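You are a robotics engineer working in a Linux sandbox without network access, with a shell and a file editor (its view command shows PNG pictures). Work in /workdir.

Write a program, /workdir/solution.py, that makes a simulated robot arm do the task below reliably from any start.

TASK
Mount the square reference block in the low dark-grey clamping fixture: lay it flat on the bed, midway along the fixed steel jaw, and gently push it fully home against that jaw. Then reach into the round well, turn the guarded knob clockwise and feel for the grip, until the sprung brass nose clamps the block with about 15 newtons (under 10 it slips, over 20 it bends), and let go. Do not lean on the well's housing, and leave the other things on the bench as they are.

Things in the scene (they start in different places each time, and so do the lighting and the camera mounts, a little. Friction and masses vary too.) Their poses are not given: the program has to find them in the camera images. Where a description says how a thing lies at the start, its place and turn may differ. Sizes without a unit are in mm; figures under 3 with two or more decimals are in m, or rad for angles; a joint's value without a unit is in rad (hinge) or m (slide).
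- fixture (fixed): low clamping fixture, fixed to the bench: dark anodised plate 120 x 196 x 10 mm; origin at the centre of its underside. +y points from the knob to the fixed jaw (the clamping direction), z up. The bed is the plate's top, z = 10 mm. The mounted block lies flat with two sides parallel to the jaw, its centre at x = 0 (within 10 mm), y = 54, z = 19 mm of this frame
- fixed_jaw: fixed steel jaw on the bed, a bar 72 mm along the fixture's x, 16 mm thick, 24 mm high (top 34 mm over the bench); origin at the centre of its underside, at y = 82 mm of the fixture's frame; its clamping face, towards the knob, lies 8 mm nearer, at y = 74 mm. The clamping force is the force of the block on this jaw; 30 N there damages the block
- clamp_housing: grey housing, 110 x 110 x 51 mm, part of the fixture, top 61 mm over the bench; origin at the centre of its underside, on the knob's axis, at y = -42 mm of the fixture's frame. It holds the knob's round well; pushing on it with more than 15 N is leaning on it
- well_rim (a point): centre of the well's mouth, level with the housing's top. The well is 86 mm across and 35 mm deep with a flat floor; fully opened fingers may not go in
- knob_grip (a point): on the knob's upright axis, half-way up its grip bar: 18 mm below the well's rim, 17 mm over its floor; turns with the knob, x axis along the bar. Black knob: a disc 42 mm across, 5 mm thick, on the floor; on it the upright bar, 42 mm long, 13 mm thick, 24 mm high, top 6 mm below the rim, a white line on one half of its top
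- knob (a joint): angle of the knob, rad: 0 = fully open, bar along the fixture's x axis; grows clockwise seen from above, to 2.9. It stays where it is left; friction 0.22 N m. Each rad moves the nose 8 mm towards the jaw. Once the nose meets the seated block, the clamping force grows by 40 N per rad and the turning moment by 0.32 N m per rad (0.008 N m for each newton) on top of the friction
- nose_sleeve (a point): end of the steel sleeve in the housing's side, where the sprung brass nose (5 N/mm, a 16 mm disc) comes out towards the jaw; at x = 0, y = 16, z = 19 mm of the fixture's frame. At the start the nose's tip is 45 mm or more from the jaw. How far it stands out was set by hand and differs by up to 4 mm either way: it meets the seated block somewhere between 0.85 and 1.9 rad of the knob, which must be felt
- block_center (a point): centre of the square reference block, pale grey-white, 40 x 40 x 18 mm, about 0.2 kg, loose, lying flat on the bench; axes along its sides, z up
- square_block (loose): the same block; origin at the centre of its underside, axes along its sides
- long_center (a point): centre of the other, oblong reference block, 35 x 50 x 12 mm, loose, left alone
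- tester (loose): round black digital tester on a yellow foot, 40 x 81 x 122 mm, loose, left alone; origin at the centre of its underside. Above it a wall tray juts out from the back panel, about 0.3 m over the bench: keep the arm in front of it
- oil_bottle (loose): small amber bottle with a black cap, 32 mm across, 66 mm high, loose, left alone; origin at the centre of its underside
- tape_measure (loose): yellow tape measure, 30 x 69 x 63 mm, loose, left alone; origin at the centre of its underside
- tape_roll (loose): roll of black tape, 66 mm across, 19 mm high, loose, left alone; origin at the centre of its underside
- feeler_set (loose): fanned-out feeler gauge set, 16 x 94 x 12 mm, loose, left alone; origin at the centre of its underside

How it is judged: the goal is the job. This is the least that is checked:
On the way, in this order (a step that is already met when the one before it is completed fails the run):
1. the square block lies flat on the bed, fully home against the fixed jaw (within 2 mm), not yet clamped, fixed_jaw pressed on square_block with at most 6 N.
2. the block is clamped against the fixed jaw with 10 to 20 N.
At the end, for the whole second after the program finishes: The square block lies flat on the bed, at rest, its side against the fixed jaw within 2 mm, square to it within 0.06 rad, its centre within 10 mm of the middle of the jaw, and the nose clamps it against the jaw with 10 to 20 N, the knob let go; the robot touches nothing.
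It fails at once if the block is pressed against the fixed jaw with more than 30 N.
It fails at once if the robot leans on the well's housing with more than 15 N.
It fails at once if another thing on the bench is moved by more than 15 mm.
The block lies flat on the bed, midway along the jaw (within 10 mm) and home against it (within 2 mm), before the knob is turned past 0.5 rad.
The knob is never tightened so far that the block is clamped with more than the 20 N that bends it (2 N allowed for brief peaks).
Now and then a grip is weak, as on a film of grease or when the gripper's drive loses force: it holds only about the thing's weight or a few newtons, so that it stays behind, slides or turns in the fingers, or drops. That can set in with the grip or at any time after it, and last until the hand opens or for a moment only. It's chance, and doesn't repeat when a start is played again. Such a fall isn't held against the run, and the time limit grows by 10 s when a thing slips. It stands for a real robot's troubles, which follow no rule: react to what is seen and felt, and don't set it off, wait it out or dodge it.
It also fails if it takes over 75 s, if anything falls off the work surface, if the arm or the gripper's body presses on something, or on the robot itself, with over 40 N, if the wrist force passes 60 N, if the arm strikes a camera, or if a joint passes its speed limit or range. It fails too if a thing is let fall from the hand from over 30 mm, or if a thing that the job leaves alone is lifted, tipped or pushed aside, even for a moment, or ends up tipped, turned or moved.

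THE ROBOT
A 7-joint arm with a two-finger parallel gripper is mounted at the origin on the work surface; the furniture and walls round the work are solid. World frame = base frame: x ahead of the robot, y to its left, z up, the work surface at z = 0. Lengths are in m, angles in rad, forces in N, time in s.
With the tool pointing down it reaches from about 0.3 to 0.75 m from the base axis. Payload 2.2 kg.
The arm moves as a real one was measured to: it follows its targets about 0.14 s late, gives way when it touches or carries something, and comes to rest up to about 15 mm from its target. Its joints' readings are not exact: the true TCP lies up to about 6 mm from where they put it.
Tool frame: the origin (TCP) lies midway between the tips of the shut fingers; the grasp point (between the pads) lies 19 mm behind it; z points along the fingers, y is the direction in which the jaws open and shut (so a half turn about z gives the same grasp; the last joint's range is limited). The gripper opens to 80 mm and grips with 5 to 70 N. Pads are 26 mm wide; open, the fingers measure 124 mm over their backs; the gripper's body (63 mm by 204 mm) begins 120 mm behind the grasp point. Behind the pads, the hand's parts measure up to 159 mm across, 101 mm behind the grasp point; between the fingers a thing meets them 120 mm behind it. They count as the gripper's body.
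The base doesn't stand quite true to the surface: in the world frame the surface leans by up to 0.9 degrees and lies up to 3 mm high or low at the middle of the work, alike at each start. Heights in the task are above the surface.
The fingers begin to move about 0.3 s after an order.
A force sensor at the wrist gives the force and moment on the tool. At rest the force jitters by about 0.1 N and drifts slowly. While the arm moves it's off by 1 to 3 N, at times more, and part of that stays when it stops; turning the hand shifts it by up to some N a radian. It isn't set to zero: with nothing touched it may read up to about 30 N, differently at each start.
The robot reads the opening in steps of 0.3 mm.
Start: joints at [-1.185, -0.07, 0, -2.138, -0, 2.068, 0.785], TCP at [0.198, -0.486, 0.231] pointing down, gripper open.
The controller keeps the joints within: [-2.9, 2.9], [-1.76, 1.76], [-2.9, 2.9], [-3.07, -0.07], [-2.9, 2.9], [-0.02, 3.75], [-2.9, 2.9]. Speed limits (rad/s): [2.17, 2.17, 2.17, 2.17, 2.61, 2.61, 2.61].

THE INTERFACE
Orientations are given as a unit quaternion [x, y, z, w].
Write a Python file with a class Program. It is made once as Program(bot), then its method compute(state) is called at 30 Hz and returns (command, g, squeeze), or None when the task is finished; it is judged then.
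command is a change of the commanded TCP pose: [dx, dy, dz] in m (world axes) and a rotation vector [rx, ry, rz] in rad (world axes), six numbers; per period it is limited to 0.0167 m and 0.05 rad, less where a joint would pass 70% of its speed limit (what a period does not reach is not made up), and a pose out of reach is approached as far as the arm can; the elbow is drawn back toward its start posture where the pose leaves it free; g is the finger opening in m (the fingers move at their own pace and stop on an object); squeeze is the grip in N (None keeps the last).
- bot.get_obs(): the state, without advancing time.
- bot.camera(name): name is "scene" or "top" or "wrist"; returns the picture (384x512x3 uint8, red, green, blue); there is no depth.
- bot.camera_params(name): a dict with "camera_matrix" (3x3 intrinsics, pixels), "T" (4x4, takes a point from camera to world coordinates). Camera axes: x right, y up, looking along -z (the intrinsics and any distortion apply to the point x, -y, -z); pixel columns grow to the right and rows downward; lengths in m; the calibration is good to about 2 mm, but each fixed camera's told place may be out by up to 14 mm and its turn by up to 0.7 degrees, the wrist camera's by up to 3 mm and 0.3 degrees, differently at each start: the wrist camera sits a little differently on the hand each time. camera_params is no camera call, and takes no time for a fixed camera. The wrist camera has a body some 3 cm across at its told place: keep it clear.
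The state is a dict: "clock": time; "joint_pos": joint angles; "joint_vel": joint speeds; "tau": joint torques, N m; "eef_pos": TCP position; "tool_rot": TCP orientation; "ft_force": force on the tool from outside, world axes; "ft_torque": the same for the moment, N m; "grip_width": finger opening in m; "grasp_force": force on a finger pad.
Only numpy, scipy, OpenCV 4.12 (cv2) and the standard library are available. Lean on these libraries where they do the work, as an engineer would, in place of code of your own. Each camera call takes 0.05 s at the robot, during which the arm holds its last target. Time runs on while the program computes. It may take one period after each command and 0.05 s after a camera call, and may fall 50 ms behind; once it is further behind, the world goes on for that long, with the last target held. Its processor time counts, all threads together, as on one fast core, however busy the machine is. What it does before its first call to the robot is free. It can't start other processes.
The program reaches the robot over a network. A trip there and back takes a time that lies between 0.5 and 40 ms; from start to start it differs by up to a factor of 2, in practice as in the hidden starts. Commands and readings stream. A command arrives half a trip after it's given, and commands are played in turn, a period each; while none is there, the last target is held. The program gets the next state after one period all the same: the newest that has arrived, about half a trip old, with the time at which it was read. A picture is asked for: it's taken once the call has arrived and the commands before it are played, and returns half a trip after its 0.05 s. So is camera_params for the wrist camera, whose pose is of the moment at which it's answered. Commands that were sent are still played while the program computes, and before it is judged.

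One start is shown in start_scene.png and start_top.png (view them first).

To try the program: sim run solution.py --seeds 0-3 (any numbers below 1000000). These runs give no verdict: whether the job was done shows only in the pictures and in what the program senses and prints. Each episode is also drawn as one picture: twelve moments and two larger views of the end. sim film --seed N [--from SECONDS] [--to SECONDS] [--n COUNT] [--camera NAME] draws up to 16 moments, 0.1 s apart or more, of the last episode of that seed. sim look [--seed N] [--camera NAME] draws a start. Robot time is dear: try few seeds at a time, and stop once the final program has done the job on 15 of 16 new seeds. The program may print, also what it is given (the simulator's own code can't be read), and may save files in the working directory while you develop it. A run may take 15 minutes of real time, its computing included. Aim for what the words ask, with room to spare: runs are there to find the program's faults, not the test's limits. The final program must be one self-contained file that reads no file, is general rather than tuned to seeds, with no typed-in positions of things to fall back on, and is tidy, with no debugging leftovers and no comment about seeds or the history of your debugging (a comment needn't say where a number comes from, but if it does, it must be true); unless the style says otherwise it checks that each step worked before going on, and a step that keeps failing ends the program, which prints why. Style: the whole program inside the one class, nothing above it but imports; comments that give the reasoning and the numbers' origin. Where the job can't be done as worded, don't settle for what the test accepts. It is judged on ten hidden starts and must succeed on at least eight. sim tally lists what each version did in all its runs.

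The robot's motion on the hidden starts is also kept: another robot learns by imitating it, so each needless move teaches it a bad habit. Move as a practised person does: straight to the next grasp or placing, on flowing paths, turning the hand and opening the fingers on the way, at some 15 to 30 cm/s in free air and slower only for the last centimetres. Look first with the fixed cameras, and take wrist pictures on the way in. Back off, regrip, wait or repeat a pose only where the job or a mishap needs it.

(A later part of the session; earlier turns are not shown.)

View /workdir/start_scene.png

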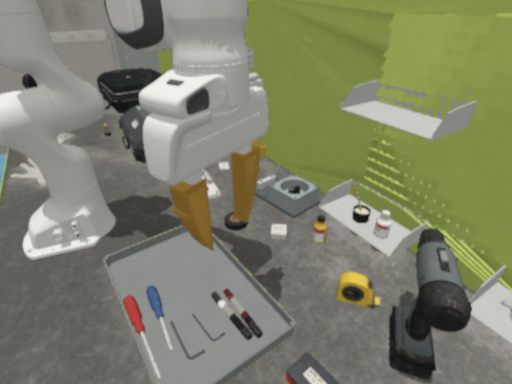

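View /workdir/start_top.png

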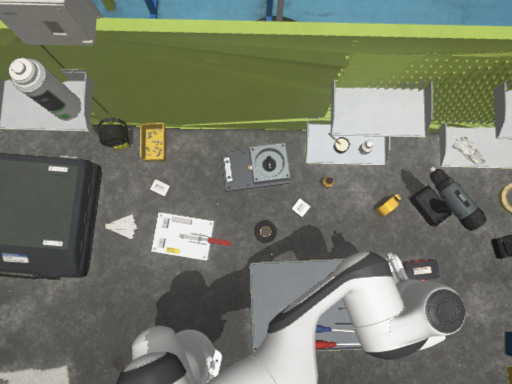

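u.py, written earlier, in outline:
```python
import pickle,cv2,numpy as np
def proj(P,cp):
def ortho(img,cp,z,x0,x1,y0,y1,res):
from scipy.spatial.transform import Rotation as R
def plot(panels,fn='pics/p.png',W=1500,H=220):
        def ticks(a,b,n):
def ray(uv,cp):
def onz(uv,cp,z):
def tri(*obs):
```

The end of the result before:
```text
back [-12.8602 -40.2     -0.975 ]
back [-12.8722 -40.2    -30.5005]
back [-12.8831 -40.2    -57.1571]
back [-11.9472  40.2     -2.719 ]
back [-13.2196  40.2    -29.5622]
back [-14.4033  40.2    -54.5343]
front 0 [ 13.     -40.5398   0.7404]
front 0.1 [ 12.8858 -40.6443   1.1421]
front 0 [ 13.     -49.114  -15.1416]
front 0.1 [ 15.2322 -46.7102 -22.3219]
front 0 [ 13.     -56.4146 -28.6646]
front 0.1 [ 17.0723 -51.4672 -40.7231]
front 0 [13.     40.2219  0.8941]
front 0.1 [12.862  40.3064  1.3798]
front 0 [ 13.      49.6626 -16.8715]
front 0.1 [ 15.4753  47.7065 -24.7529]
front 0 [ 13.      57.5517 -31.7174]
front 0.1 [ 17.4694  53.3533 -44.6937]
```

```bash
cd /workdir; cat > solution.py <<'E'
from collections import deque
from types import SimpleNamespace

import cv2
import numpy as np
from scipy.optimize import least_squares
from scipy.spatial.transform import Rotation


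class Program:
    """Mounts the square block in the fixture and clamps it by feel.

    The job is a generator (`run`) that is advanced once a period. It sets goals; `servo` turns
    them into commands. A pose is (x, y, z, roll, pitch, yaw) in the world. The hand's frame is the
    tool frame turned over about x, so that z points up the fingers and all angles but yaw are
    zero when the tool points down. Units are m, rad, N and s.
    """

    class Failure(Exception):
        """A step cannot be done; the message says why."""

    class Slip(Exception):
        """The block is no longer held."""

    # The things, from the task's description. The fixture's frame is used as given there.
    BLOCK_SIDE, BLOCK_HEIGHT = 0.040, 0.018
    BED_Z, JAW_TOP, HOUSING_TOP, BAR_TOP = 0.010, 0.034, 0.061, 0.055
    SEAT_Y, JAW_Y, KNOB_Y = 0.054, 0.082, -0.042
    BAR_THICKNESS, PAD_WIDTH = 0.013, 0.026
    NEWTON_PER_RAD, MOMENT_PER_RAD = 40.0, 0.32
    CLAMP_FORCE = 15.0

    # Built-in furniture that the hand must keep out of, as boxes (low corner, high corner). The
    # back panel was found by touch; the rest was measured in the fixed cameras' pictures.
    FURNITURE = np.array([
        [[0.688, -9, -9], [9, 9, 9]],            # back panel
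        [[0.570, 0.22, 0.29], [9, 9, 9]],        # left wall tray, and what stands in it
        [[0.570, -9, 0.32], [9, -0.345, 9]],     # upper right wall tray
        [[0.565, -9, -9], [9, -0.32, 0.125]],    # lower right wall tray, with its bottles
        [[-9, 0.285, -9], [0.56, 9, 0.125]],     # tool case
        [[0.33, -9, -9], [9, -0.61, 0.22]],      # drill
    ])
    # Jaw and housing, in the fixture's frame.
    FIXTURE_PARTS = np.array([[[-0.036, 0.074, -9], [0.036, 0.090, JAW_TOP]],
                              [[-0.055, -0.097, -9], [0.055, 0.013, HOUSING_TOP]]])
    MARGIN = 0.008          # kept from the furniture: the TCP's reading may be 6 mm out

    # Motion.
    SPEED, TURN_RATE = 0.27, 1.15   # cruise; the rate leaves the servo room under 0.05 rad a period
    TRAVEL_Z = 0.088                # fingertips and block clear the 66 mm bottle by about 20 mm
    PICK_OPENING, PICK_SQUEEZE = 0.058, 30.0
    KNOB_OPENING, KNOB_SQUEEZE = 0.028, 40.0    # 0.34 N m over a 26 mm pad takes 13 N
    FINGER_DELAY = 0.3

    # The arm: link table (a, d, alpha) and a spring, damper and friction model fitted to its
    # logged free motion. Springs and dampers act at the joints and at the flange.
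    LINKS = [(0, 0.333, 0), (0, 0, -np.pi / 2), (0, 0.316, np.pi / 2), (0.0825, 0, np.pi / 2),
             (-0.0825, 0.384, -np.pi / 2), (0, 0, np.pi / 2), (0.088, 0, np.pi / 2)]
    WRIST_TO_FLANGE, WRIST_TO_TCP = 0.107, 0.3123
    JOINT_SPRING, FLANGE_SPRING = np.diag([47, 18, 79, 19, 38, 24, 10.]), np.repeat([330, 12.7], 3)
    JOINT_DAMPER, FLANGE_DAMPER = np.diag([8, 3.7, 5, 3.6, 4.1, 2.6, 1.3]), np.repeat([38, 1.55], 3)
    JOINT_FRICTION = np.array([0.68, 1.07, 0.69, 0.75, 0.88, 0.34, 0.35])
    LAG = 0.13                      # by which the servoed arm trails its path
    PERIOD = 1 / 30
    TURN_OVER = Rotation.from_quat([1, 0, 0, 0])

    def __init__(self, bot):
        self.bot = bot
        self.job = self.run()
        self.opening, self.squeeze = 0.080, self.PICK_SQUEEZE
        self.carrying = False

        self.time, self.clock = 0.0, None   # path time, and the robot's clock when it was updated
        self.goal = None                    # where the path ends
        self.strokes = []                   # (step, start, duration): overlapping parts of the path
        self.command = None                 # position and rotation commanded so far
        self.bias = np.zeros(6)             # the servo's integral
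        self.integrate = np.ones(6)         # which axes the integral works on
        self.slide = np.zeros(7)            # the way each joint is sliding, -1 to 1
        self.soft = np.zeros((3, 3))        # projects onto the directions that yield to force
        self.wanted_force = np.zeros(3)     # the sensor's reading to settle at in those directions
        self.recent = deque(maxlen=6)       # the last states, for averaging the force sensor

        self.block_outline = self.rectangle(self.BLOCK_SIDE, self.BLOCK_SIDE, self.BLOCK_HEIGHT, 10)
        self.jaw_outline = self.rectangle(0.072, 0.016, self.JAW_TOP, 12, self.JAW_Y)
        self.fixture_outline = np.concatenate([
            self.jaw_outline,
            self.rectangle(0.110, 0.110, self.HOUSING_TOP, 12, self.KNOB_Y),
            self.well_outline()])

    def compute(self, state):
        self.observe(state)
        try:
            next(self.job)
        except StopIteration:
            return None
        except self.Failure as why:
            print(f"Stopped: {why}.")
            return None
        return self.servo(), self.opening, self.squeeze

    # ------------------------------------------------------------------ the job

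    def run(self):
        self.survey()
        yield
        for _ in range(4):
            try:
                yield from self.pick()
                yield from self.place()
                if (yield from self.is_seated()):
                    break
                print("The block is not seated: taking it again.")
            except self.Slip as why:
                print(f"Slip: {why}.")
                yield from self.find_dropped_block()
        else:
            raise self.Failure("the block was not seated in four tries")
        yield from self.enter_well()
        yield from self.tighten()
        yield from self.leave_well()

    def survey(self):
        """Finds fixture and block in the top camera, and the wrist camera's place on the hand."""
        top = self.fixed_view("top")
        self.calibrate_wrist_camera()
        self.fixture = self.find_fixture(top)
        self.block = self.find_block(top, (0.46, -0.08), (0.24, 0.48), [0.0], 0.001)
        if self.block is None:
            raise self.Failure("the top camera shows no square block")
        self.clutter = self.find_clutter(top)
        self.fixture_seen_close = False
        self.top_error_known = False

    def pick(self):
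        """Goes to the block, corrects by a wrist picture on the way down, and grips it."""
        yaw = self.choose_grasp_yaw()
        hover = self.grasp_pose(yaw)
        hover[2] = max(self.TRAVEL_Z, hover[2] + 0.05)
        hover = self.stand_back(hover)
        if self.goal[2] < hover[2] - 0.02 and np.linalg.norm((hover - self.goal)[:2]) > 0.015:
            yield from self.wait(0.5 * self.move(z=hover[2]))
        yield from self.wait(self.travel(hover) - 0.3)
        self.move(z=hover[2] - 0.025, duration=0.9)
        yield from self.wait(0.25)

        view = self.wrist_view()
        block = self.find_block(view, self.block[:2], (0.05, 0.05), [self.block[2]], 0.004)
        if block is None:
            raise self.Slip("the block is not where it was expected")
        if not self.top_error_known:
            # The top camera's error is nearly the same all over the bench.
            self.fixture[:2] += (block - self.block)[:2]
            self.clutter += (block - self.block)[:2]
            self.top_error_known = True
        self.block = block
        grasp = self.grasp_pose(yaw + self.wrap(block[5] - yaw, np.pi / 2))
        self.opening = self.PICK_OPENING
        # Sideways first, so that the fingers come down on either side of the block.
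        sideways = self.move(np.r_[grasp[:2], self.goal[2], grasp[3:]], least=0.6)
        yield from self.wait(max(0.0, sideways - 0.55))
        yield from self.wait(self.move(grasp, least=1.0) - 0.55)
        rest = self.force()
        touched = yield from self.wait(0.45, lambda: self.force(2)[2] - rest[2] > 4.0)
        if touched:
            self.halt()
            self.move(z=self.goal[2] + 0.002, duration=0.3)
            if self.pose[2] > block[2] + self.BLOCK_HEIGHT - 0.006:
                raise self.Slip("a finger came down on something")

        if not (yield from self.grip(self.BLOCK_SIDE, self.PICK_SQUEEZE, self.PICK_OPENING)):
            raise self.Slip("the fingers have no hold on the block")
        self.carrying = True
        # Gripping squares the block to the pads and centres it; its pitch stays as it lay.
        self.held = self.relative(self.pose, block)
        self.held[[1, 3, 5]] = 0.0

    def place(self):
        """Carries the block over, lowers it between jaw and nose, pushes it home and lets go."""
        gap = 0.003     # the nose leaves 5 mm or more beside the block: pass about midway
        height = self.TRAVEL_Z - 0.003
        self.move(z=self.TRAVEL_Z, duration=0.8)
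        yield from self.wait(0.3)
        hover = self.placing_pose(gap, height)
        hover[2] = self.TRAVEL_Z
        yield from self.wait(self.travel(self.stand_back(hover)) - 0.25)
        self.move(z=self.TRAVEL_Z - 0.015, duration=0.8)
        yield from self.wait(0.25)

        # Block and jaw are in the same picture, so the camera's errors cancel between them.
        self.look_at_fixture()
        yield from self.wait(self.move(self.placing_pose(gap, self.JAW_TOP + 0.010), least=0.8) - 0.2)
        self.look_at_fixture()
        yield from self.lower_block(gap)
        yield from self.push_home()

        self.carrying = False
        self.opening = self.PICK_OPENING - 0.004
        self.wanted_force = self.rest_force
        yield from self.wait(1.0, lambda: self.state["grip_width"] > self.BLOCK_SIDE + 0.004)
        self.stiffen()

    def lower_block(self, gap):
        """Brings the block down on the bed; if it catches on the way, sidesteps and goes on."""
        for _ in range(4):
            down = self.placing_pose(gap, self.BED_Z)
            duration = self.move(down, least=1.15)
            self.rest_force = self.force()
            caught = yield from self.wait(duration, lambda: self.force(2)[2] - self.rest_force[2] > 3.0)
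            height = self.block_in_fixture()[2]
            if not caught or height < self.BED_Z + 0.007:
                return
            # The nose's top is 7 mm below the jaw's.
            on_jaw = height > self.JAW_TOP - 0.0035
            print(f"The block caught on the {'jaw' if on_jaw else 'nose'}.")
            gap += 0.002 if on_jaw else -0.0015
            self.halt()
            yield from self.wait(self.move(self.placing_pose(gap, height + 0.004), least=0.5))
        raise self.Failure("the block does not go in between jaw and nose")

    def push_home(self):
        """Feels for the bed, then slides the block on it until the jaw stops it."""
        up, to_jaw = self.rotation(self.fixture).apply([[0, 0, 1], [0, 1, 0]])
        self.soften([up], self.rest_force + 3.0 * up)
        if not (yield from self.wait(2.5, lambda: (self.force(3) - self.rest_force) @ up > 1.5)):
            raise self.Failure("the bed was not felt under the block")

        # 4.5 N beats the bed's friction under the block's own weight, and stays under 6 N.
        self.soften([up, to_jaw], self.rest_force + 2.0 * up - 4.5 * to_jaw)

        def stopped():
            advance = (self.recent[-1]["eef_pos"] - self.recent[0]["eef_pos"]) @ to_jaw
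            return (self.rest_force - self.force(4)) @ to_jaw > 3.2 and advance < 0.0003

        if not (yield from self.wait(4.0, stopped)):
            raise self.Failure("the jaw was not felt")

    def is_seated(self):
        """Starts the hand upwards, and checks in a picture that the block stayed home."""
        self.move(z=self.fixture[2] + self.HOUSING_TOP + 0.016, duration=0.9)
        yield from self.wait(0.2)
        view = self.wrist_view()
        self.refit_fixture(view, 0.002)
        seat = self.compose(self.fixture, [0, self.SEAT_Y, self.BED_Z, 0, 0, 0])
        block, share = self.fit(view, self.block_outline, seat, [0.01, 0.01, 0.001, 0.01, 0.01, 0.1], 0.006)
        if share < 0.5:
            raise self.Slip("the block does not lie flat in its seat")
        self.block = block
        x, y, _, _, _, turn = self.relative(seat, block)
        return abs(x) < 0.007 and abs(y) < 0.0015 and abs(turn) < 0.05

    def find_dropped_block(self):
        """After a slip: rises with open fingers and looks, first with the wrist camera."""
        was_carrying, self.carrying = self.carrying, False
        lost_at = self.pose[:2] if was_carrying else self.block[:2]
        self.stiffen()
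        self.brake()
        self.opening = self.PICK_OPENING
        yield from self.wait(self.FINGER_DELAY + 0.1)
        yield from self.wait(self.move(z=self.TRAVEL_Z, least=0.6) + 0.1)
        self.opening = 0.080
        floor = self.fixture[2] if self.fixture_seen_close else 0.0
        levels = floor + np.array([0.0, self.BED_Z, self.JAW_TOP, self.HOUSING_TOP])
        block = self.find_block(self.wrist_view(), lost_at, (0.14, 0.14), levels, 0.008, 0.15)
        yield
        if block is None:
            # Draw back far enough for the top camera to see the spot past the hand.
            aside = self.goal.copy()
            aside[:5] = 0.33, np.clip(lost_at[1] - 0.28, -0.5, 0.0), 0.13, 0.0, 0.0
            if lost_at[1] < -0.3:
                aside[1] = lost_at[1] + 0.35
            yield from self.wait(self.travel(aside) + self.LAG)
            block = self.find_block(self.fixed_view("top"), (0.46, -0.08), (0.24, 0.48), levels[:1], 0.001)
            yield
        if block is None:
            raise self.Failure("the block cannot be found lying flat after it slipped")
        self.block = block

    def enter_well(self):
        """Turns the hand to the knob's bar on the way over, and goes down astride it."""
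        bar_yaw = self.fixture[5] - self.knob_start
        knob = self.compose(self.fixture, [0, self.KNOB_Y, self.BAR_TOP - 0.016, 0, 0, 0])[:3]
        # Of the two ways to take the bar, use the one that leaves the last joint more room over
        # the whole turn, which may end at 1.9 rad plus the tightening.
        sweep = np.linspace(0.0, 2.3 - self.knob_start, 12)
        yaw = min((bar_yaw, bar_yaw + np.pi),
                  key=lambda yaw: np.abs(self.last_joint(knob, yaw - sweep)).max())
        # Near the back panel the hand leans sideways by a fixed angle, so that the end of its body
        # that swings past the panel clears it and the pads still do not work on the bar.
        turn = np.tile(np.r_[knob, 0, 0, yaw], (len(sweep), 1))
        turn[:, 5] -= sweep
        down = turn[0] + self.lean(turn, [-np.sin(yaw - np.pi / 2), 0.0])

        yield from self.wait(0.2)
        self.opening = self.KNOB_OPENING
        hover = down.copy()
        hover[2] = self.goal[2]
        yield from self.wait(self.travel(hover) - 0.3)
        duration = self.move(down, least=1.0)
        yield from self.wait(0.3)
        rest = self.force()
        if (yield from self.wait(duration - 0.4, lambda: self.force(2)[2] - rest[2] > 5.0)):
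            self.halt()
            if self.pose[2] > down[2] + 0.006:
                yield from self.wait(self.move(hover))
                raise self.Failure("the fingers met something on the way into the well")
        self.knob = knob
        self.knob_zero_yaw = yaw + self.knob_start

    def tighten(self):
        """Turns the knob until the nose clamps; takes a fresh hold if the grip gives way."""
        feel = []       # (knob angle, moment), kept over regrips
        self.integrate[:3] = 0.0    # the knob now decides where the hand is
        for _ in range(4):
            if not (yield from self.grip(self.BAR_THICKNESS, self.KNOB_SQUEEZE, self.KNOB_OPENING)):
                break
            if (yield from self.turn_by_feel(feel)):
                return
            print("The grip on the knob gave way: taking a fresh hold.")
            yield from self.release(self.KNOB_OPENING - 0.004)
        yield from self.leave_well()
        raise self.Failure("the fingers get no hold on the knob")

    def turn_by_feel(self, feel):
        """Turns to 15 N past the point where the moment starts to rise. False if the grip failed."""
        overtravel = self.CLAMP_FORCE / self.NEWTON_PER_RAD
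        width = self.state["grip_width"]
        start = self.knob_zero_yaw - self.pose[5]
        rate, arrived = 0.0, 0
        while arrived < 6:
            angle = self.knob_zero_yaw - self.pose[5]
            # A bar that lags behind the hand levers the pads apart.
            lag = (self.state["grip_width"] - width) / self.PAD_WIDTH
            if lag > 0.06 or self.state["grasp_force"] < 0.3 * self.KNOB_SQUEEZE:
                self.move(np.r_[self.goal[:5], self.pose[5] + max(lag, 0.0)], least=0.4)
                return False
            # The first 0.1 rad only winds up the wrist.
            if angle > start + 0.1 and lag < 0.025 and not arrived:
                feel.append((angle, self.knob_moment()))
            contact, force = self.find_contact(feel, angle)
            if contact > 2.2:
                yield from self.leave_well()
                raise self.Failure("the nose did not meet the block")
            left = contact + overtravel - (self.knob_zero_yaw - self.goal[5])
            if arrived or left < 0.003:
                arrived += 1
            else:
                rate = min(rate + 0.06, 0.6, np.sqrt(1.6 * left))
                self.nudge([0, 0, 0, 0, 0, -min(rate * self.PERIOD, left)])
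            yield
        print(f"Contact at {contact:.2f} rad; clamped with {self.NEWTON_PER_RAD * (angle - contact):.1f} N "
              f"by angle, {force:.1f} N by moment.")
        return True

    def knob_moment(self):
        """The moment against the turn, about the knob's axis; the sensor sits at the wrist."""
        wrist = self.compose(self.pose, [0, 0, self.WRIST_TO_TCP, 0, 0, 0])[:3]
        force = self.state["ft_force"] - self.free_force
        return self.state["ft_torque"][2] + np.cross(wrist - self.knob, force)[2]

    def find_contact(self, feel, angle):
        """The angle at which the nose met the block, and the clamping force by the moment's rise.

        Friction and the sensor's offset are unknown, and the offset drifts as the hand turns. So a
        nearly level line with a bend of the known steepness is fitted to the last radian. Until
        there is a bend, the best place for it is the present angle.
        """
        a, moment = np.array([f for f in feel if f[0] > angle - 1.1]).reshape(-1, 2).T
        if len(a) < 10 or angle < 0.8:
            return angle, 0.0
        bends = np.arange(max(0.7, a[0] + 0.15), a[-1] + 0.2, 0.004)
        if not len(bends):
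            return angle, 0.0
        rise = self.MOMENT_PER_RAD * np.maximum(a[:, None] - bends, 0.0)
        # The extra row holds the line's slope near zero.
        line = np.vstack([np.c_[np.ones(len(a)), a - a[-1]], [0.0, 0.6]])
        rest = np.vstack([moment[:, None] - rise, np.zeros(len(bends))])
        lines, misfit, _, _ = np.linalg.lstsq(line, rest, rcond=None)
        best = misfit.argmin()
        excess = np.mean(moment[-3:]) - lines[0, best]
        return bends[best], excess * self.NEWTON_PER_RAD / self.MOMENT_PER_RAD

    def leave_well(self):
        yield from self.release(self.KNOB_OPENING - 0.004)
        self.integrate[:] = 1.0
        yield from self.wait(self.move(z=self.fixture[2] + self.HOUSING_TOP + 0.035, least=0.8) + self.LAG)

    # ------------------------------------------------------------------ fingers

    def grip(self, width, squeeze, opening):
        """Closes on a thing of the given width, again if the grip is weak; says if it holds."""
        def holding():
            last = list(self.recent)[-3:]
            return all(abs(s["grip_width"] - width) < 0.003 and s["grasp_force"] > 0.6 * squeeze for s in last)

        for _ in range(3):
            self.opening, self.squeeze = 0.0, squeeze
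            yield from self.wait(self.FINGER_DELAY)
            self.free_force = self.force(4)
            if (yield from self.wait(0.8, holding)):
                return True
            if self.state["grip_width"] < width - 0.005:
                break
            print("The grip is weak: closing again.")
            yield from self.release(opening)
        return False

    def release(self, opening):
        self.opening = opening
        yield from self.wait(1.0, lambda: self.state["grip_width"] > opening - 0.005)

    # ------------------------------------------------------------------ where to put the hand

    def grasp_pose(self, yaw):
        """Fingertips 4 mm over the ground, leaning away from the back panel only if they must."""
        pose = np.r_[self.block[:2], self.block[2] + 0.004, 0, 0, yaw]
        above = pose + [0, 0, 0.05, 0, 0, 0]
        pose += self.lean(np.array([pose, above]), [-np.sin(yaw), -np.cos(yaw)])
        # Leaning dips a corner of the fingertips.
        pose[2] += abs(pose[3]) * self.BLOCK_SIDE / 2 + abs(pose[4]) * self.PAD_WIDTH / 2
        return pose

    def choose_grasp_yaw(self):
        """Of the block's four sides, the grasp with room for the hand and the least turning."""
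        placing_yaw = self.fixture[5] + np.pi / 2

        def cost(yaw):
            pose = self.grasp_pose(yaw)
            fingers = self.hull(pose[None], self.finger_points())[0]
            room = self.box_distance(self.into(self.fixture, fingers), self.FIXTURE_PARTS).min()
            if len(self.clutter):
                room = min(room, np.linalg.norm(self.clutter[:, None] - fingers[:, :2], axis=2).min())
            room = min(room, self.clearance(pose[None]) + 0.008)
            turning = max(abs(yaw - self.goal[5]), 1.5) + max(abs(placing_yaw - yaw), 1.0)
            return turning + 15 * np.hypot(pose[3], pose[4]) + 400 * max(0.0, 0.016 - room)

        yaws = self.wrap(self.block[5], np.pi / 2) + np.pi / 2 * np.arange(-1, 3)
        return min((y for y in yaws if abs(self.last_joint(self.block, y)) < 2.7), key=cost)

    def placing_pose(self, gap, height):
        """The hand's pose for the block's underside at `height`, `gap` short of the jaw.

        The fingers are at the block's free sides and the camera is over the jaw. If the back
        panel forces a lean, the block's low edge is at `height` and it settles when let go.
        """
        seat = self.compose(self.fixture, [0, self.SEAT_Y - gap, height, 0, 0, np.pi / 2])
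        to_hand = self.relative(self.held, np.zeros(6))
        upright = self.compose(seat, to_hand)
        seat += self.lean(upright[None], [-1.0, 0.0])
        seat[2] += abs(self.relative(self.fixture, seat)[3]) * self.BLOCK_SIDE / 2
        return self.compose(seat, to_hand)

    def block_in_fixture(self):
        return self.relative(self.fixture, self.compose(self.pose, self.held))

    def last_joint(self, position, yaw):
        """The last joint's angle with the tool down at that place and the elbow upright."""
        return np.arctan2(position[1], position[0]) + np.pi / 4 - yaw

    def finger_points(self):
        """Corners of the opened fingers, which thicken by 0.55 mm a mm from their tips."""
        return np.array([[x, side * (self.PICK_OPENING / 2 + 0.55 * z), z]
                         for x in (-0.013, 0.013) for side in (-1, 1) for z in (0.0, 0.02, 0.04, 0.055)])

    def hand_points(self):
        """Points on the hand's outside: fingers, body, camera and the wrist above them."""
        body = [[x, side * y, z] for x, y in ((-0.03, 0.09), (-0.012, 0.102), (0.012, 0.102), (0.03, 0.09))
                for side in (-1, 1) for z in (0.139, 0.205)]
        camera = [[0.081, -0.009 + y, z] for y in (-0.012, 0.012) for z in (0.17, 0.2)]
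        wrist = [[0.05 * np.cos(a), 0.05 * np.sin(a), z] for a in np.arange(8) * np.pi / 4 for z in (0.25, 0.39)]
        bulge = [[x, -0.088, 0.255] for x in (-0.025, 0.025)]
        return np.vstack([self.finger_points(), body, camera, wrist, bulge])

    def hull(self, poses, points):
        return poses[:, None, :3] + points @ Rotation.from_euler("xyz", poses[:, 3:]).as_matrix().transpose(0, 2, 1)

    @staticmethod
    def box_distance(points, boxes):
        points = points.reshape(-1, 1, 3)
        return np.maximum(boxes[:, 0] - points, points - boxes[:, 1]).max(axis=2)

    def clearance(self, poses):
        return self.box_distance(self.hull(poses, self.hand_points()), self.FURNITURE).min()

    def lean(self, poses, direction):
        """The least lean along `direction` (roll, pitch) that clears the furniture at all poses."""
        unit = np.r_[0, 0, 0, direction, 0] / np.linalg.norm(direction)
        leans = [angle * unit for angle in np.arange(0.0, 0.25, 0.015)]
        gains = []
        for lean in leans:
            gains.append(self.clearance(poses + lean))
            if gains[-1] >= self.MARGIN:
                return lean
            if len(gains) > 1 and gains[-1] < gains[-2] + 0.0005:
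                return leans[len(gains) - 2]
        return leans[-1]

    def stand_back(self, pose):
        """The pose, drawn towards the robot if it is too near the furniture."""
        for back in np.arange(0.0, 0.06, 0.005):
            moved = pose - [back, 0, 0, 0, 0, 0]
            if self.clearance(moved[None]) >= self.MARGIN - 0.002:
                return moved
        return pose

    # ------------------------------------------------------------------ paths

    @staticmethod
    def progress(t, duration):
        """The share of a stroke done at time t: steady speed between two smooth ramps."""
        ramp = min(0.6, duration / 2)

        def run_up(t):
            u = min(max(t / ramp, 0.0), 1.0)
            return ramp * (u ** 3 - u ** 4 / 2) + max(t - ramp, 0.0)

        return (run_up(t) - run_up(t - duration + ramp)) / (duration - ramp)

    def path(self, t):
        """The planned pose at time t. Strokes add up, so overlapping ones round the corners."""
        pose = self.goal.copy()
        for step, start, duration in self.strokes:
            pose -= step * (1.0 - self.progress(t - start, duration))
        return pose

    def move(self, pose=None, z=None, duration=None, least=0.5):
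        """Adds a stroke to a pose, or to a height; returns how long it takes."""
        if pose is None:
            pose = np.r_[self.goal[:2], z, self.goal[3:]]
        step = pose - self.goal
        if duration is None:
            cruise = max(np.linalg.norm(step[:3]) / self.SPEED, abs(step[5]) / self.TURN_RATE)
            duration = max(least, cruise + 0.6 if cruise > 0.6 else 2 * np.sqrt(0.6 * cruise))
        self.strokes.append((step, self.time, duration))
        self.goal = np.array(pose, float)
        return duration

    def travel(self, pose):
        """Like `move`, but bows the path towards the robot as far as the furniture demands."""
        duration = self.move(pose)
        times = np.linspace(0.0, duration, 25)
        poses = np.array([self.path(self.time + t) for t in times])
        half = 0.55 * duration
        shape = [self.progress(t, half) - self.progress(t - duration + half, half) for t in times]
        enough = min(self.MARGIN, self.clearance(poses[[0, -1]])) - 0.002
        for depth in np.arange(0.0, 0.1, 0.01):
            bow = np.array([-depth, 0, 0, 0, 0, 0])
            if self.clearance(poses + np.outer(shape, bow)) >= enough:
                self.strokes += [(bow, self.time, half), (-bow, self.time + duration - half, half)]
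                break
        return duration

    def nudge(self, step):
        """Adds one period's worth of motion to the path."""
        self.move(self.goal + step, duration=4 * self.PERIOD)

    def halt(self):
        """Ends the path where the hand is, as on touching something."""
        self.goal, self.strokes = self.pose.copy(), []

    def brake(self):
        """Ends the path as soon as a smooth stop allows."""
        duration = 0.7
        here = self.path(self.time)
        speed = (self.path(self.time + 0.01) - here) / 0.01
        # The second half of a stroke, which is at its top speed now.
        self.goal = here + speed * duration / 4
        self.strokes = [(speed * duration / 2, self.time - duration / 2, duration)]

    def soften(self, directions, force):
        """Lets the hand move along the directions until the sensor reads that force."""
        self.soft = sum(np.outer(d, d) for d in directions)
        self.wanted_force = force

    def stiffen(self):
        self.soft = np.zeros((3, 3))

    def wait(self, duration, until=lambda: False):
        """Lets time pass, watching over a carried block; says whether `until` came true."""
        end = self.time + duration
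        while self.time < end:
            if self.carrying and self.state["grip_width"] < self.BLOCK_SIDE - 0.004:
                raise self.Slip("the block left the fingers")
            if until():
                return True
            yield
        return False

    # ------------------------------------------------------------------ servo

    def observe(self, state):
        self.state = state
        self.recent.append(state)
        # Paths run on through a camera call, but not through a longer pause.
        if self.clock is not None:
            self.time += min(state["clock"] - self.clock, 0.13)
        self.clock = state["clock"]
        self.pose = self.hand_pose(state)
        if self.goal is None:
            self.goal = self.pose.copy()
            self.command = self.pose[:3].copy(), self.rotation(self.pose)
        self.strokes = [s for s in self.strokes if self.time < s[1] + s[2] + self.LAG]

    def hand_pose(self, state):
        pose = np.r_[state["eef_pos"], (Rotation.from_quat(state["tool_rot"]) * self.TURN_OVER).as_euler("xyz")]
        if self.goal is not None:
            near = self.path(self.time)[5]
            pose[5] = near + self.wrap(pose[5] - near, 2 * np.pi)
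        return pose

    def force(self, count=6):
        return np.mean([s["ft_force"] for s in list(self.recent)[-count:]], axis=0)

    def jacobians(self):
        """Of the TCP and of the flange."""
        frame, axes, origins = np.eye(4), [], []
        for (a, d, alpha), q in zip(self.LINKS, self.state["joint_pos"]):
            ca, sa, c, s = np.cos(alpha), np.sin(alpha), np.cos(q), np.sin(q)
            frame = frame @ [[c, -s, 0, a], [s * ca, c * ca, -sa, -d * sa], [s * sa, c * sa, ca, d * ca], [0, 0, 0, 1]]
            axes.append(frame[:3, 2])
            origins.append(frame[:3, 3])
        return [np.c_[np.cross(axes, origins[-1] + length * axes[-1] - np.array(origins)), axes].T
                for length in (self.WRIST_TO_TCP, self.WRIST_TO_FLANGE)]

    def servo(self):
        """The command that makes the arm follow the path.

        The arm hangs on soft springs, so friction alone leaves it several mm off. The command
        leads the path by the stretch that friction, damping and inertia will take, and feedback
        removes the rest. The gains were tuned on the fitted model of the arm.
        """
        error = self.difference(self.path(self.time - self.LAG), self.pose)
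        # In the soft directions the path goes along with the hand, and the force moves the
        # command: 4 mm/s a newton on an arm of about 0.5 N/mm settles in half a second.
        given = self.soft @ error[:3]
        self.goal[:3] -= given
        error[:3] -= given
        self.bias[:3] += given + 0.004 * self.PERIOD * self.soft @ (self.force(2) - self.wanted_force)
        self.bias += 2.5 * self.PERIOD * self.integrate * error

        h = self.PERIOD
        before, now, after = (self.path(self.time + dt) for dt in (-h, 0.0, h))
        velocity = self.difference(after, before) / (2 * h)
        acceleration = np.r_[(after - 2 * now + before)[:3] / h ** 2, 0, 0, 0]
        tcp, flange = self.jacobians()
        inverse = np.linalg.pinv(tcp)
        elbow_drift = self.state["joint_vel"] - inverse @ tcp @ self.state["joint_vel"]
        self.slide += 0.5 * (np.tanh((inverse @ (velocity + 3.0 * error) + elbow_drift) / 0.02) - self.slide)
        spring = self.JOINT_SPRING + flange.T * self.FLANGE_SPRING @ flange
        damper = self.JOINT_DAMPER + flange.T * self.FLANGE_DAMPER @ flange
        load = 0.9 * (self.JOINT_FRICTION * self.slide + damper @ inverse @ velocity)
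        lead = tcp @ np.linalg.solve(spring, load) + 0.012 * acceleration + 0.7 * error + self.bias

        # Stay inside the limits per period; what is cut off is sent in the next one.
        position, rotation = self.command
        shift = now[:3] + lead[:3] - position
        turn = (Rotation.from_rotvec(lead[3:]) * self.rotation(now) * rotation.inv()).as_rotvec()
        shift *= 0.016 / max(np.linalg.norm(shift), 0.016)
        turn *= 0.049 / max(np.linalg.norm(turn), 0.049)
        self.command = position + shift, Rotation.from_rotvec(turn) * rotation
        return np.r_[shift, turn]

    # ------------------------------------------------------------------ poses

    @staticmethod
    def wrap(angle, period):
        return (angle + period / 2) % period - period / 2

    @staticmethod
    def rotation(pose):
        return Rotation.from_euler("xyz", pose[3:])

    def compose(self, frame, pose):
        """A pose given in `frame`, in the world."""
        turn = self.rotation(frame)
        return np.r_[frame[:3] + turn.apply(pose[:3]), (turn * self.rotation(pose)).as_euler("xyz")]

    def relative(self, frame, pose):
        """A pose given in the world, in `frame`."""
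        return np.r_[self.into(frame, pose[:3]), (self.rotation(frame).inv() * self.rotation(pose)).as_euler("xyz")]

    def into(self, frame, points):
        return self.rotation(frame).inv().apply(points - frame[:3])

    def difference(self, a, b):
        """The shift and the rotation vector that take pose b to pose a."""
        return np.r_[a[:3] - b[:3], (self.rotation(a) * self.rotation(b).inv()).as_rotvec()]

    # ------------------------------------------------------------------ pictures

    def make_view(self, picture, matrix, position, axes):
        """A picture with its camera. The weakest colour channel shows white and grey things bright."""
        red, green, blue = cv2.split(picture.astype(np.float32))
        pale = cv2.min(cv2.min(red, green), blue)
        orange = cv2.dilate(((red > 1.6 * blue + 12) & (red > green)).astype(np.uint8), np.ones((5, 5)))
        return SimpleNamespace(picture=picture, pale=pale, log=np.log(pale + 15), orange=orange, position=position,
                               axes=axes, matrix=matrix, projection=matrix @ (axes * [1, -1, -1]).T)

    def fixed_view(self, name):
        camera = self.bot.camera_params(name)
        return self.make_view(self.bot.camera(name), camera["camera_matrix"], camera["T"][:3, 3], camera["T"][:3, :3])

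    def wrist_view(self):
        """A wrist picture, placed by the hand's pose at the moment it was taken."""
        before = self.pose
        clock = self.clock
        picture = self.bot.camera("wrist")
        self.observe(self.bot.get_obs())
        share = np.clip(1.0 - 0.05 / max(self.clock - clock, 0.05), 0.0, 1.0)
        hand = before + share * (self.pose - before)
        camera = self.compose(hand, self.camera_mount)
        view = self.make_view(picture, self.wrist_matrix, camera[:3], self.rotation(camera).as_matrix())
        view.hand = hand
        return view

    def calibrate_wrist_camera(self):
        """Corrects the camera's told mount by where it sees the fingertips; the arm is at rest."""
        camera = self.bot.camera_params("wrist")
        told = np.r_[camera["T"][:3, 3], Rotation.from_matrix(camera["T"][:3, :3]).as_euler("xyz")]
        view = self.make_view(self.bot.camera("wrist"), camera["camera_matrix"], told[:3], camera["T"][:3, :3])
        view.orange[:] = 0
        outline = []
        for side in (-1, 1):
            y, x = side * self.state["grip_width"] / 2, self.PAD_WIDTH / 2
            # The tip, the pad's far edge and the finger's sloping back; the bright side is outside.
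            outline += [self.edge([x, y, 0], [-x, y, 0], [0, side, 0], 12),
                        self.edge([-x, y, 0], [-x, y, 0.025], [1, 0, 0], 8),
                        self.edge([x, y, 0], [x, y + side * 0.55 * 0.025, 0.025], [0, -side, 0.55], 12)]
        hand, share = self.fit(view, np.concatenate(outline), self.pose, [0.003] * 3 + [0.002] * 3, 0.005)
        if share < 0.5:
            raise self.Failure("the wrist camera does not show the fingertips")
        self.wrist_matrix = camera["camera_matrix"]
        self.camera_mount = self.relative(hand, told)

    @staticmethod
    def project(view, points):
        image = (points - view.position) @ view.projection.T
        return image[..., :2] / image[..., 2:]

    @staticmethod
    def sample(image, pixels):
        """The image at the pixels, an array of (column, row) with two or more leading axes."""
        flat = pixels.reshape(len(pixels), -1, 2).astype(np.float32)
        values = cv2.remap(image, flat, None, cv2.INTER_LINEAR, borderMode=cv2.BORDER_REPLICATE)
        return values.reshape(pixels.shape[:-1] + image.shape[2:])

    def plan_view(self, view, image, centre, reach, z):
        """The image seen from straight above on a 3 mm grid at height z, and the grid's points."""
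        x, y = np.meshgrid(*(np.arange(c - r, c + r, 0.003) for c, r in zip(centre, reach)))
        grid = np.dstack([x, y, np.full_like(x, z)])
        return self.sample(image, self.project(view, grid)), grid

    @staticmethod
    def spots(plan, inner, ring, count):
        """The grid cells where a disc is brightest against a ring around it; radii in m."""
        radius = 0.003 * np.hypot(*np.mgrid[-18:19, -18:19])
        disc, around = radius <= inner, (radius >= ring[0]) & (radius <= ring[1])
        response = cv2.filter2D(plan, -1, disc / disc.sum() - around / around.sum())
        cells = np.argwhere((response == cv2.dilate(response, np.ones((9, 9)))) & (response > 0.15))
        return sorted(map(tuple, cells), key=lambda cell: -response[cell])[:count]

    # ------------------------------------------------------------------ outlines

    @staticmethod
    def edge(start, end, dark_side, count):
        """An outline is an array of (point, direction of its dark side); this is a straight one."""
        points = np.linspace(start, end, count + 2)[1:-1]
        return np.stack([points, np.tile(dark_side / np.linalg.norm(dark_side), (count, 1))], axis=1)

    def rectangle(self, width, length, z, count, centre_y=0.0):
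        """A bright top face, with `count` points on each side."""
        corners = np.array([[1, -1], [1, 1], [-1, 1], [-1, -1], [1, -1]]) * [width / 2, length / 2] + [0, centre_y]
        outwards = [[1, 0, 0], [0, 1, 0], [-1, 0, 0], [0, -1, 0]]
        return np.concatenate([self.edge([*corners[i], z], [*corners[i + 1], z], outwards[i], count) for i in range(4)])

    def well_outline(self):
        angles = np.linspace(0, 2 * np.pi, 32, endpoint=False)
        outwards = np.c_[np.cos(angles), np.sin(angles), 0 * angles]
        return np.stack([[0, self.KNOB_Y, self.HOUSING_TOP] + 0.043 * outwards, -outwards], axis=1)

    def search(self, view, outline, pose, shifts, turns, depth):
        """Tries a rectangle at shifted and turned poses; the best pose and its score.

        Contrast is a ratio of brightness, `depth` to either side of the edge, so that it is the
        same in shadow. The weakest side counts as much as the mean.
        """
        dx, dy, turn = (a.ravel() for a in np.meshgrid(shifts, shifts, turns))
        poses = pose + np.c_[dx, dy, np.zeros((len(dx), 3)), turn]
        bright, dark = (self.sample(view.log, self.project(view, self.hull(poses, outline[:, 0] + d * outline[:, 1])))
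                        for d in (-depth, depth))
        sides = np.clip(bright - dark, -0.2, 0.7).reshape(len(poses), 4, -1).mean(axis=2)
        score = (sides.min(axis=1) + sides.mean(axis=1)) / 2
        return poses[score.argmax()], score.max()

    def fit(self, view, outline, pose, spread, reach):
        """Fits an outline to the picture's edges within `reach` of it.

        `spread` is how far each number of the pose may be out. Returns the pose, and the share of
        the outline not hidden by the fingers that lies on an edge to within 1.2 mm.
        """
        prior, spread = np.array(pose, float), np.array(spread)
        points, dark = outline[:, 0], outline[:, 1]
        along = np.roll(points, -1, axis=0) - points
        along = np.where(np.abs((along * dark).sum(axis=1, keepdims=True)) < 0.3 * np.linalg.norm(along, axis=1, keepdims=True),
                         along, np.roll(along, 1, axis=0))

        def pixels(pose, offset=0.0):
            return self.project(view, pose[:3] + self.rotation(pose).apply(points + offset))

        pose = prior
        scale = view.matrix[0, 0] / np.linalg.norm(view.position - self.compose(pose, np.r_[points.mean(axis=0), 0, 0, 0])[:3])
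        for radius in (max(reach * scale, 2.0), max(reach * scale / 2, 2.0), 2.0):
            at = pixels(pose)
            normal = (pixels(pose, 0.1 * along) - at) @ [[0, 1], [-1, 0]]
            normal /= np.linalg.norm(normal, axis=1, keepdims=True)
            normal *= np.sign(((pixels(pose, 0.001 * dark) - at) * normal).sum(axis=1, keepdims=True))
            # The edge is where the brightness falls most over 2 pixels.
            offsets = np.arange(-radius - 1.0, radius + 1.01, 0.25)
            profile = self.sample(view.pale, at[:, None] + offsets[:, None] * normal[:, None])
            fall = profile[:, :-8] - profile[:, 8:]
            rows, best = np.arange(len(at)), fall.argmax(axis=1)
            weight = np.maximum(fall - 0.6 * fall[rows, best, None], 0) * (np.abs(offsets[4:-4] - offsets[best + 4, None]) <= 1.0)
            edge = at + normal * (weight @ offsets[4:-4] / (weight.sum(axis=1) + 1e-9))[:, None]
            visible = ((at > 2) & (at < np.array(view.pale.shape[::-1]) - 3)).all(axis=1)
            visible &= self.sample(view.orange, (at - normal)[None])[0] == 0
            found = visible & (fall[rows, best] > 0.1 * profile[rows, best] + 3)
            if found.sum() < 8:
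                return pose, 0.0

            def misfit(pose):
                return ((pixels(pose) - edge) * normal).sum(axis=1)[found]

            # Far misses count little, being edges of shadows or of other things.
            trust = max(0.4, radius / 4)
            step = least_squares(lambda s: np.r_[self.soften_misses(misfit(prior + s * spread), trust) / 0.4, s],
                                 (pose - prior) / spread, method="lm", max_nfev=40, xtol=1e-3, ftol=1e-3).x
            pose = prior + step * spread
        return pose, (np.abs(misfit(pose)) < 0.0012 * scale).sum() / max(visible.sum(), 0.6 * len(points))

    @staticmethod
    def soften_misses(miss, trust):
        """Residuals whose squares add up to Cauchy's loss."""
        return np.sign(miss) * trust * np.sqrt(np.log1p((miss / trust) ** 2))

    # ------------------------------------------------------------------ finding things

    def find_block(self, view, centre, reach, levels, level_spread, tilt_spread=0.005):
        """The square block's pose, near `centre` and lying at one of the levels, or None.

        Bright spots are tried with the block's outline. The oblong block's sides are 2.5 and 5 mm
        off that outline, so that at most half of it can be fitted to them.
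        """
        coarse = self.rectangle(self.BLOCK_SIDE, self.BLOCK_SIDE, self.BLOCK_HEIGHT, 4)
        found = []
        for z in levels:
            plan, grid = self.plan_view(view, view.log, centre, np.add(reach, 0.02), z + self.BLOCK_HEIGHT)
            for cell in self.spots(plan, 0.017, (0.030, 0.039), int(2 + 300 * np.prod(reach))):
                found.append(self.search(view, coarse, np.r_[grid[cell][:2], z, 0, 0, 0], np.arange(-2, 3) * 0.003,
                                         np.arange(10) * np.pi / 20, 0.0035))
        best, best_share = None, 0.72
        for pose, _ in sorted(found, key=lambda f: -f[1])[:5]:
            spread = [0.01, 0.01, level_spread, tilt_spread, tilt_spread, 0.2]
            pose, share = self.fit(view, self.block_outline, pose, spread, 0.005)
            if share > best_share:
                best, best_share = pose, share
            if share > 0.9:
                break
        return best

    def find_fixture(self, view):
        """The fixture's pose: a black knob in a lighter well, with the bright jaw 124 mm from it."""
        plan, grid = self.plan_view(view, view.log, (0.48, -0.08), (0.19, 0.42), 0.045)
        about_knob = self.rectangle(0.072, 0.016, self.JAW_TOP, 5, self.JAW_Y - self.KNOB_Y)
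        found = [self.search(view, about_knob, np.r_[grid[cell][:2], 0, 0, 0, 0], [-0.003, 0.0, 0.003],
                             np.arange(-np.pi, np.pi, 0.03), 0.005)
                 for cell in self.spots(-plan, 0.018, (0.027, 0.052), 6)]
        for pose, _ in sorted(found, key=lambda f: -f[1])[:2]:
            pose = self.compose(pose, [0, -self.KNOB_Y, 0, 0, 0, 0])
            pose, share = self.fit(view, self.fixture_outline, pose, [0.01, 0.01, 0.001, 0.002, 0.002, 0.1], 0.006)
            if share > 0.4:
                return pose
        raise self.Failure("the top camera does not show the fixture")

    def find_clutter(self, view):
        """Points around the block that are too bright or too colourful to be bare bench."""
        plan, grid = self.plan_view(view, view.picture, self.block[:2], (0.1, 0.1), 0.02)
        high, low = plan.max(axis=2).astype(float), plan.min(axis=2).astype(float)
        things = (high > 1.5 * low + 20) | (low > 1.7 * np.median(low))
        local = self.into(self.block, grid.reshape(-1, 3))
        return grid.reshape(-1, 3)[things.ravel() & (np.abs(local[:, :2]).max(axis=1) > 0.028), :2]

    def look_at_fixture(self):
        """Measures the fixture, the knob's angle and the block's place in the hand."""
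        view = self.wrist_view()
        if not self.fixture_seen_close:
            self.fixture, _ = self.search(view, self.jaw_outline[::2], self.fixture, np.arange(-10, 11) * 0.002, [0.0], 0.003)
        if not self.refit_fixture(view, 0.002 if self.fixture_seen_close else 0.005):
            raise self.Failure("the wrist camera does not show the fixture")
        if not self.fixture_seen_close:
            self.knob_start = self.find_knob_angle(view)
        self.fixture_seen_close = True
        block, share = self.fit(view, self.block_outline, self.compose(view.hand, self.held),
                                [0.005, 0.001, 0.003, 0.003, 0.01, 0.003], 0.005)
        if share > 0.6:
            self.held = self.relative(view.hand, block)

    def refit_fixture(self, view, reach):
        spread = [reach, reach, reach, reach, reach, 4 * reach]
        pose, share = self.fit(view, self.fixture_outline, self.fixture, spread, reach)
        if share > 0.3:
            self.fixture = pose
        return share > 0.3

    def find_knob_angle(self, view):
        """The knob's angle, by the white line on its bar."""
        angles = np.arange(-0.2, 0.7, 0.01)
        outwards = np.c_[-np.cos(angles), np.sin(angles), 0 * angles]
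        line = [0, self.KNOB_Y, self.BAR_TOP] + np.linspace(0.007, 0.018, 8)[:, None] * outwards[:, None]
        points = self.hull(self.fixture[None], line.reshape(-1, 3)).reshape(line.shape)
        return angles[self.sample(view.pale, self.project(view, points)).mean(axis=1).argmax()]
E
cat > off.py <<'E'
from u import *
import time,importlib,solution
class Bot:
    def __init__(s,D): s.D=D
    def camera(s,n): return s.D[n][0]
    def camera_params(s,n): return s.D[n][1]
    def get_obs(s): return s.D['st']
def spy(P,verbose=True):
    f=P.fit;P.fits=[]
    def g(view,outline,*a):
        t=time.process_time();r=f(view,outline,*a);P.fits.append((view,outline,r[0],r[1],time.process_time()-t));return r
    P.fit=g
def draw(P,view,items,f=3):
    im=cv2.resize(view.picture[...,::-1],None,fx=f,fy=f,interpolation=cv2.INTER_CUBIC)
    for o,p in items:
        for u in P.project(view,P.hull(p[None],o[:,0])[0]): cv2.circle(im,tuple(((u+.5)*f-.5).round().astype(int).tolist()),1,(0,0,255),-1)
    return im
if __name__=='__main__':
  for s in list(range(12))+list(range(100,140)):
    D=pickle.load(open(f'd/start{s if s<100 else 0}.pkl','rb'))
    if s>=100: D['top']=(cv2.imread(f'looks/{s}.png')[...,::-1].copy(),D['top'][1])
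    P=solution.Program(Bot(D));spy(P);P.observe(D['st']);t=time.process_time()
    try: P.survey()
    except P.Failure as e: print(s,'FAIL',e,[round(f[3],2) for f in P.fits]);continue
    t=time.process_time()-t;t1=time.process_time();y=P.choose_grasp_yaw();t1=time.process_time()-t1
    print(s,'%.2f %.2f'%(t,t1),[round(float(f[3]),2) for f in P.fits],P.fixture[[0,1,5]].round(3),P.block[[0,1,5]].round(3),P.grasp_pose(y)[3:].round(2),(P.camera_mount[:3]*1e3).round(1) if s<100 else '',round(P.fits[1][4],3))
E
OMP_NUM_THREADS=1 python3 off.py
```

```text
0 0.42 0.01 [1.0, 0.5, 1.0] [ 0.515 -0.121 -0.296] [ 0.488 -0.296  1.18 ] [ 0.    0.   -0.39] [ 66.4  -6.9 183.8] 0.025
1 0.38 0.00 [0.98, 0.48, 1.0] [ 0.539 -0.111  0.264] [ 0.384 -0.363  1.273] [0.   0.   1.27] [ 66.   -9.7 184.2] 0.018
2 0.31 0.01 [1.0, 0.56, 0.97] [ 0.55  -0.087 -0.25 ] [ 0.45  -0.243  1.348] [ 0.    0.   -0.22] [ 67.   -7.3 185.2] 0.02
3 0.40 0.03 [1.0, 0.52, 1.0] [ 0.569 -0.055  0.055] [ 0.522 -0.499  0.834] [-0.18 -0.16  0.83] [ 64.8  -7.8 183.4] 0.018
4 0.33 0.01 [1.0, 0.48, 1.0] [ 0.538 -0.086 -0.271] [ 0.496 -0.236  0.844] [0.   0.   0.84] [ 64.2  -7.7 187. ] 0.024
5 0.40 0.00 [1.0, 0.48, 1.0] [ 0.543 -0.126 -0.141] [0.517 0.033 0.786] [0.   0.   0.79] [ 62.7  -7.  185.3] 0.02
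6 0.22 0.01 [1.0, 0.52, 1.0] [ 0.532 -0.091 -0.069] [0.501 0.224 0.158] [ 0.    0.   -1.41] [ 65.   -6.9 182.3] 0.013
7 0.21 0.00 [1.0, 0.51, 1.0] [ 0.554 -0.102 -0.16 ] [ 0.38  -0.325  0.61 ] [0.   0.   0.61] [ 64.9  -8.5 183.7] 0.01
8 0.25 0.00 [1.0, 0.48, 1.0] [ 0.563 -0.105  0.166] [0.476 0.178 1.185] [0.   0.   1.19] [ 65.5  -8.7 183.7] 0.013
9 0.25 0.00 [1.0, 0.5, 1.0] [ 0.512 -0.139  0.166] [0.479 0.208 0.429] [0.   0.   0.43] [ 64.7  -6.6 184. ] 0.019
10 0.19 0.00 [1.0, 0.49, 1.0] [ 0.524 -0.172 -0.217] [ 0.394 -0.204  0.667] [ 0.   0.  -0.9] [ 66.4  -9.7 186.3] 0.011
11 0.20 0.00 [1.0, 0.52, 1.0] [ 0.474 -0.069 -0.278] [0.382 0.188 1.109] [ 0.    0.   -0.46] [ 67.1  -6.7 185.7] 0.011
100 0.20 0.00 [1.0, 0.49, 1.0] [ 0.521 -0.008 -0.287] [0.432 0.228 1.129] [ 0.    0.   -0.44]  0.012
101 0.22 0.00 [1.0, 0.48, 1.0] [ 0.511 -0.07   0.02 ] [ 0.431 -0.441  1.22 ] [0.   0.   1.22]  0.01
102 0.20 0.00 [1.0, 0.44, 1.0] [ 0.546 -0.073 -0.101] [ 0.386 -0.312  0.517] [0.   0.   0.52]  0.011
103 0.20 0.01 [1.0, 0.55, 1.0] [ 0.52  -0.149  0.201] [0.61  0.051 0.731] [-0.06 -0.07  0.73]  0.01
104 0.22 0.00 [1.0, 0.51, 1.0] [ 0.512 -0.072 -0.214] [0.517 0.117 1.041] [0.   0.   1.04]  0.01
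105 0.21 0.00 [1.0, 0.48, 1.0] [ 0.539 -0.096  0.026] [ 0.503 -0.287  1.029] [0.   0.   1.03]  0.012
106 0.29 0.00 [1.0, 0.51, 1.0] [ 0.541 -0.094 -0.034] [0.457 0.191 0.812] [0.   0.   0.81]  0.016
107 0.30 0.01 [1.0, 0.45, 1.0] [ 0.556 -0.076  0.152] [ 0.509 -0.363  0.718] [-0.01 -0.01  0.72]  0.015
108 0.29 0.00 [1.0, 0.47, 1.0] [ 0.551 -0.16  -0.113] [ 0.355 -0.315  1.003] [0. 0. 1.]  0.015
109 0.32 0.01 [1.0, 0.48, 0.97] [ 0.502 -0.113 -0.117] [0.397 0.2   0.211] [0.   0.   0.21]  0.014
110 0.25 0.00 [1.0, 0.55, 1.0] [ 0.582 -0.102 -0.028] [0.464 0.154 0.492] [0.   0.   0.49]  0.011
111 0.22 0.00 [1.0, 0.56, 0.97] [ 0.545 -0.062  0.103] [0.469 0.098 0.822] [0.   0.   0.82]  0.01
112 0.37 0.01 [1.0, 0.52, 1.0] [ 0.564 -0.037 -0.279] [0.462 0.147 0.085] [0.   0.   0.08]  0.021
113 0.40 0.03 [1.0, 0.47, 1.0] [ 0.549 -0.082  0.028] [ 0.531 -0.392  1.016] [ 0.13 -0.2  -0.55]  0.021
114 0.41 0.01 [1.0, 0.47, 1.0] [ 0.555 -0.149  0.097] [0.513 0.058 0.3  ] [0.  0.  0.3]  0.022
115 0.40 0.00 [1.0, 0.46, 1.0] [ 0.582 -0.184  0.188] [ 0.418 -0.251  0.146] [0.   0.   0.15]  0.02
116 0.39 0.00 [1.0, 0.5, 1.0] [ 0.527 -0.052  0.242] [ 0.365 -0.232  0.668] [0.   0.   0.67]  0.024
117 0.39 0.00 [1.0, 0.45, 1.0] [ 0.505 -0.079 -0.1  ] [ 0.497 -0.283  0.481] [0.   0.   0.48]  0.018
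118 0.41 0.00 [1.0, 0.58, 1.0] [ 0.516 -0.008 -0.2  ] [ 0.455 -0.387  1.126] [0.   0.   1.13]  0.016
119 0.42 0.00 [1.0, 0.47, 1.0] [ 0.581 -0.118 -0.197] [0.526 0.064 0.136] [0.   0.   0.14]  0.022
120 FAIL the top camera does not show the fixture [np.float64(1.0), np.float64(0.08), np.float64(0.16)]
121 0.54 0.01 [1.0, 0.55, 0.9, 0.47, 0.28, 0.17, 0.4] [ 0.594 -0.046  0.041] [ 0.517 -0.324 -0.019] [ 0.    0.   -0.02]  0.023
122 0.38 0.01 [1.0, 0.48, 1.0] [ 0.552 -0.13  -0.157] [0.463 0.272 1.477] [0.   0.   1.48]  0.019
123 0.28 0.01 [1.0, 0.6, 1.0] [ 0.567 -0.045 -0.214] [ 0.483 -0.286  0.898] [0.  0.  0.9]  0.01
124 0.30 0.00 [1.0, 0.45, 1.0] [ 0.551 -0.124  0.153] [0.434 0.139 1.021] [0.   0.   1.02]  0.011
125 0.24 0.00 [1.0, 0.45, 1.0] [ 0.519 -0.11  -0.215] [ 0.442 -0.485  0.527] [ 0.    0.   -1.04]  0.015
126 0.22 0.00 [1.0, 0.56, 0.97] [ 0.536 -0.078  0.3  ] [0.526 0.124 0.982] [0.   0.   0.98]  0.012
127 0.21 0.00 [1.0, 0.45, 1.0] [ 0.562 -0.171  0.249] [0.405 0.192 0.912] [0.   0.   0.91]  0.009
128 0.22 0.00 [1.0, 0.47, 1.0] [ 0.595 -0.143 -0.045] [0.558 0.072 1.012] [0.   0.   1.01]  0.011
129 0.22 0.00 [1.0, 0.52, 1.0] [ 0.528 -0.032  0.21 ] [ 0.478 -0.243  0.396] [0.  0.  0.4]  0.013
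130 0.20 0.00 [1.0, 0.54, 1.0] [ 0.514 -0.114 -0.046] [0.506 0.219 0.624] [0.   0.   0.62]  0.012
131 0.35 0.01 [1.0, 0.48, 1.0] [ 0.523 -0.022 -0.243] [0.411 0.208 1.171] [ 0.   0.  -0.4]  0.024
132 0.46 0.01 [1.0, 0.43, 1.0] [ 0.538 -0.046  0.195] [0.512 0.187 1.102] [0.  0.  1.1]  0.032
133 0.38 0.01 [1.0, 0.53, 1.0] [ 0.592 -0.017  0.052] [ 0.514 -0.38   1.051] [ 0.01 -0.01 -0.52]  0.021
134 0.22 0.00 [1.0, 0.5, 1.0] [ 0.476 -0.188  0.172] [0.468 0.097 0.548] [0.   0.   0.55]  0.012
135 0.22 0.00 [1.0, 0.44, 1.0] [ 0.572 -0.175  0.252] [0.542 0.11  0.952] [0.   0.   0.95]  0.012
136 0.22 0.00 [1.0, 0.47, 1.0] [ 0.542 -0.048 -0.119] [ 0.559 -0.202  0.613] [ 0.    0.   -0.96]  0.018
137 0.24 0.00 [1.0, 0.53, 1.0] [ 0.598 -0.112  0.088] [0.494 0.212 0.   ] [0. 0. 0.]  0.012
138 0.22 0.00 [1.0, 0.48, 1.0] [ 0.558 -0.15   0.242] [ 0.405 -0.208  0.037] [0.   0.   0.04]  0.011
139 0.21 0.01 [1.0, 0.56, 1.0] [ 0.481 -0.136 -0.285] [ 0.514 -0.376  0.976] [ 0.02 -0.02 -0.59]  0.012
```

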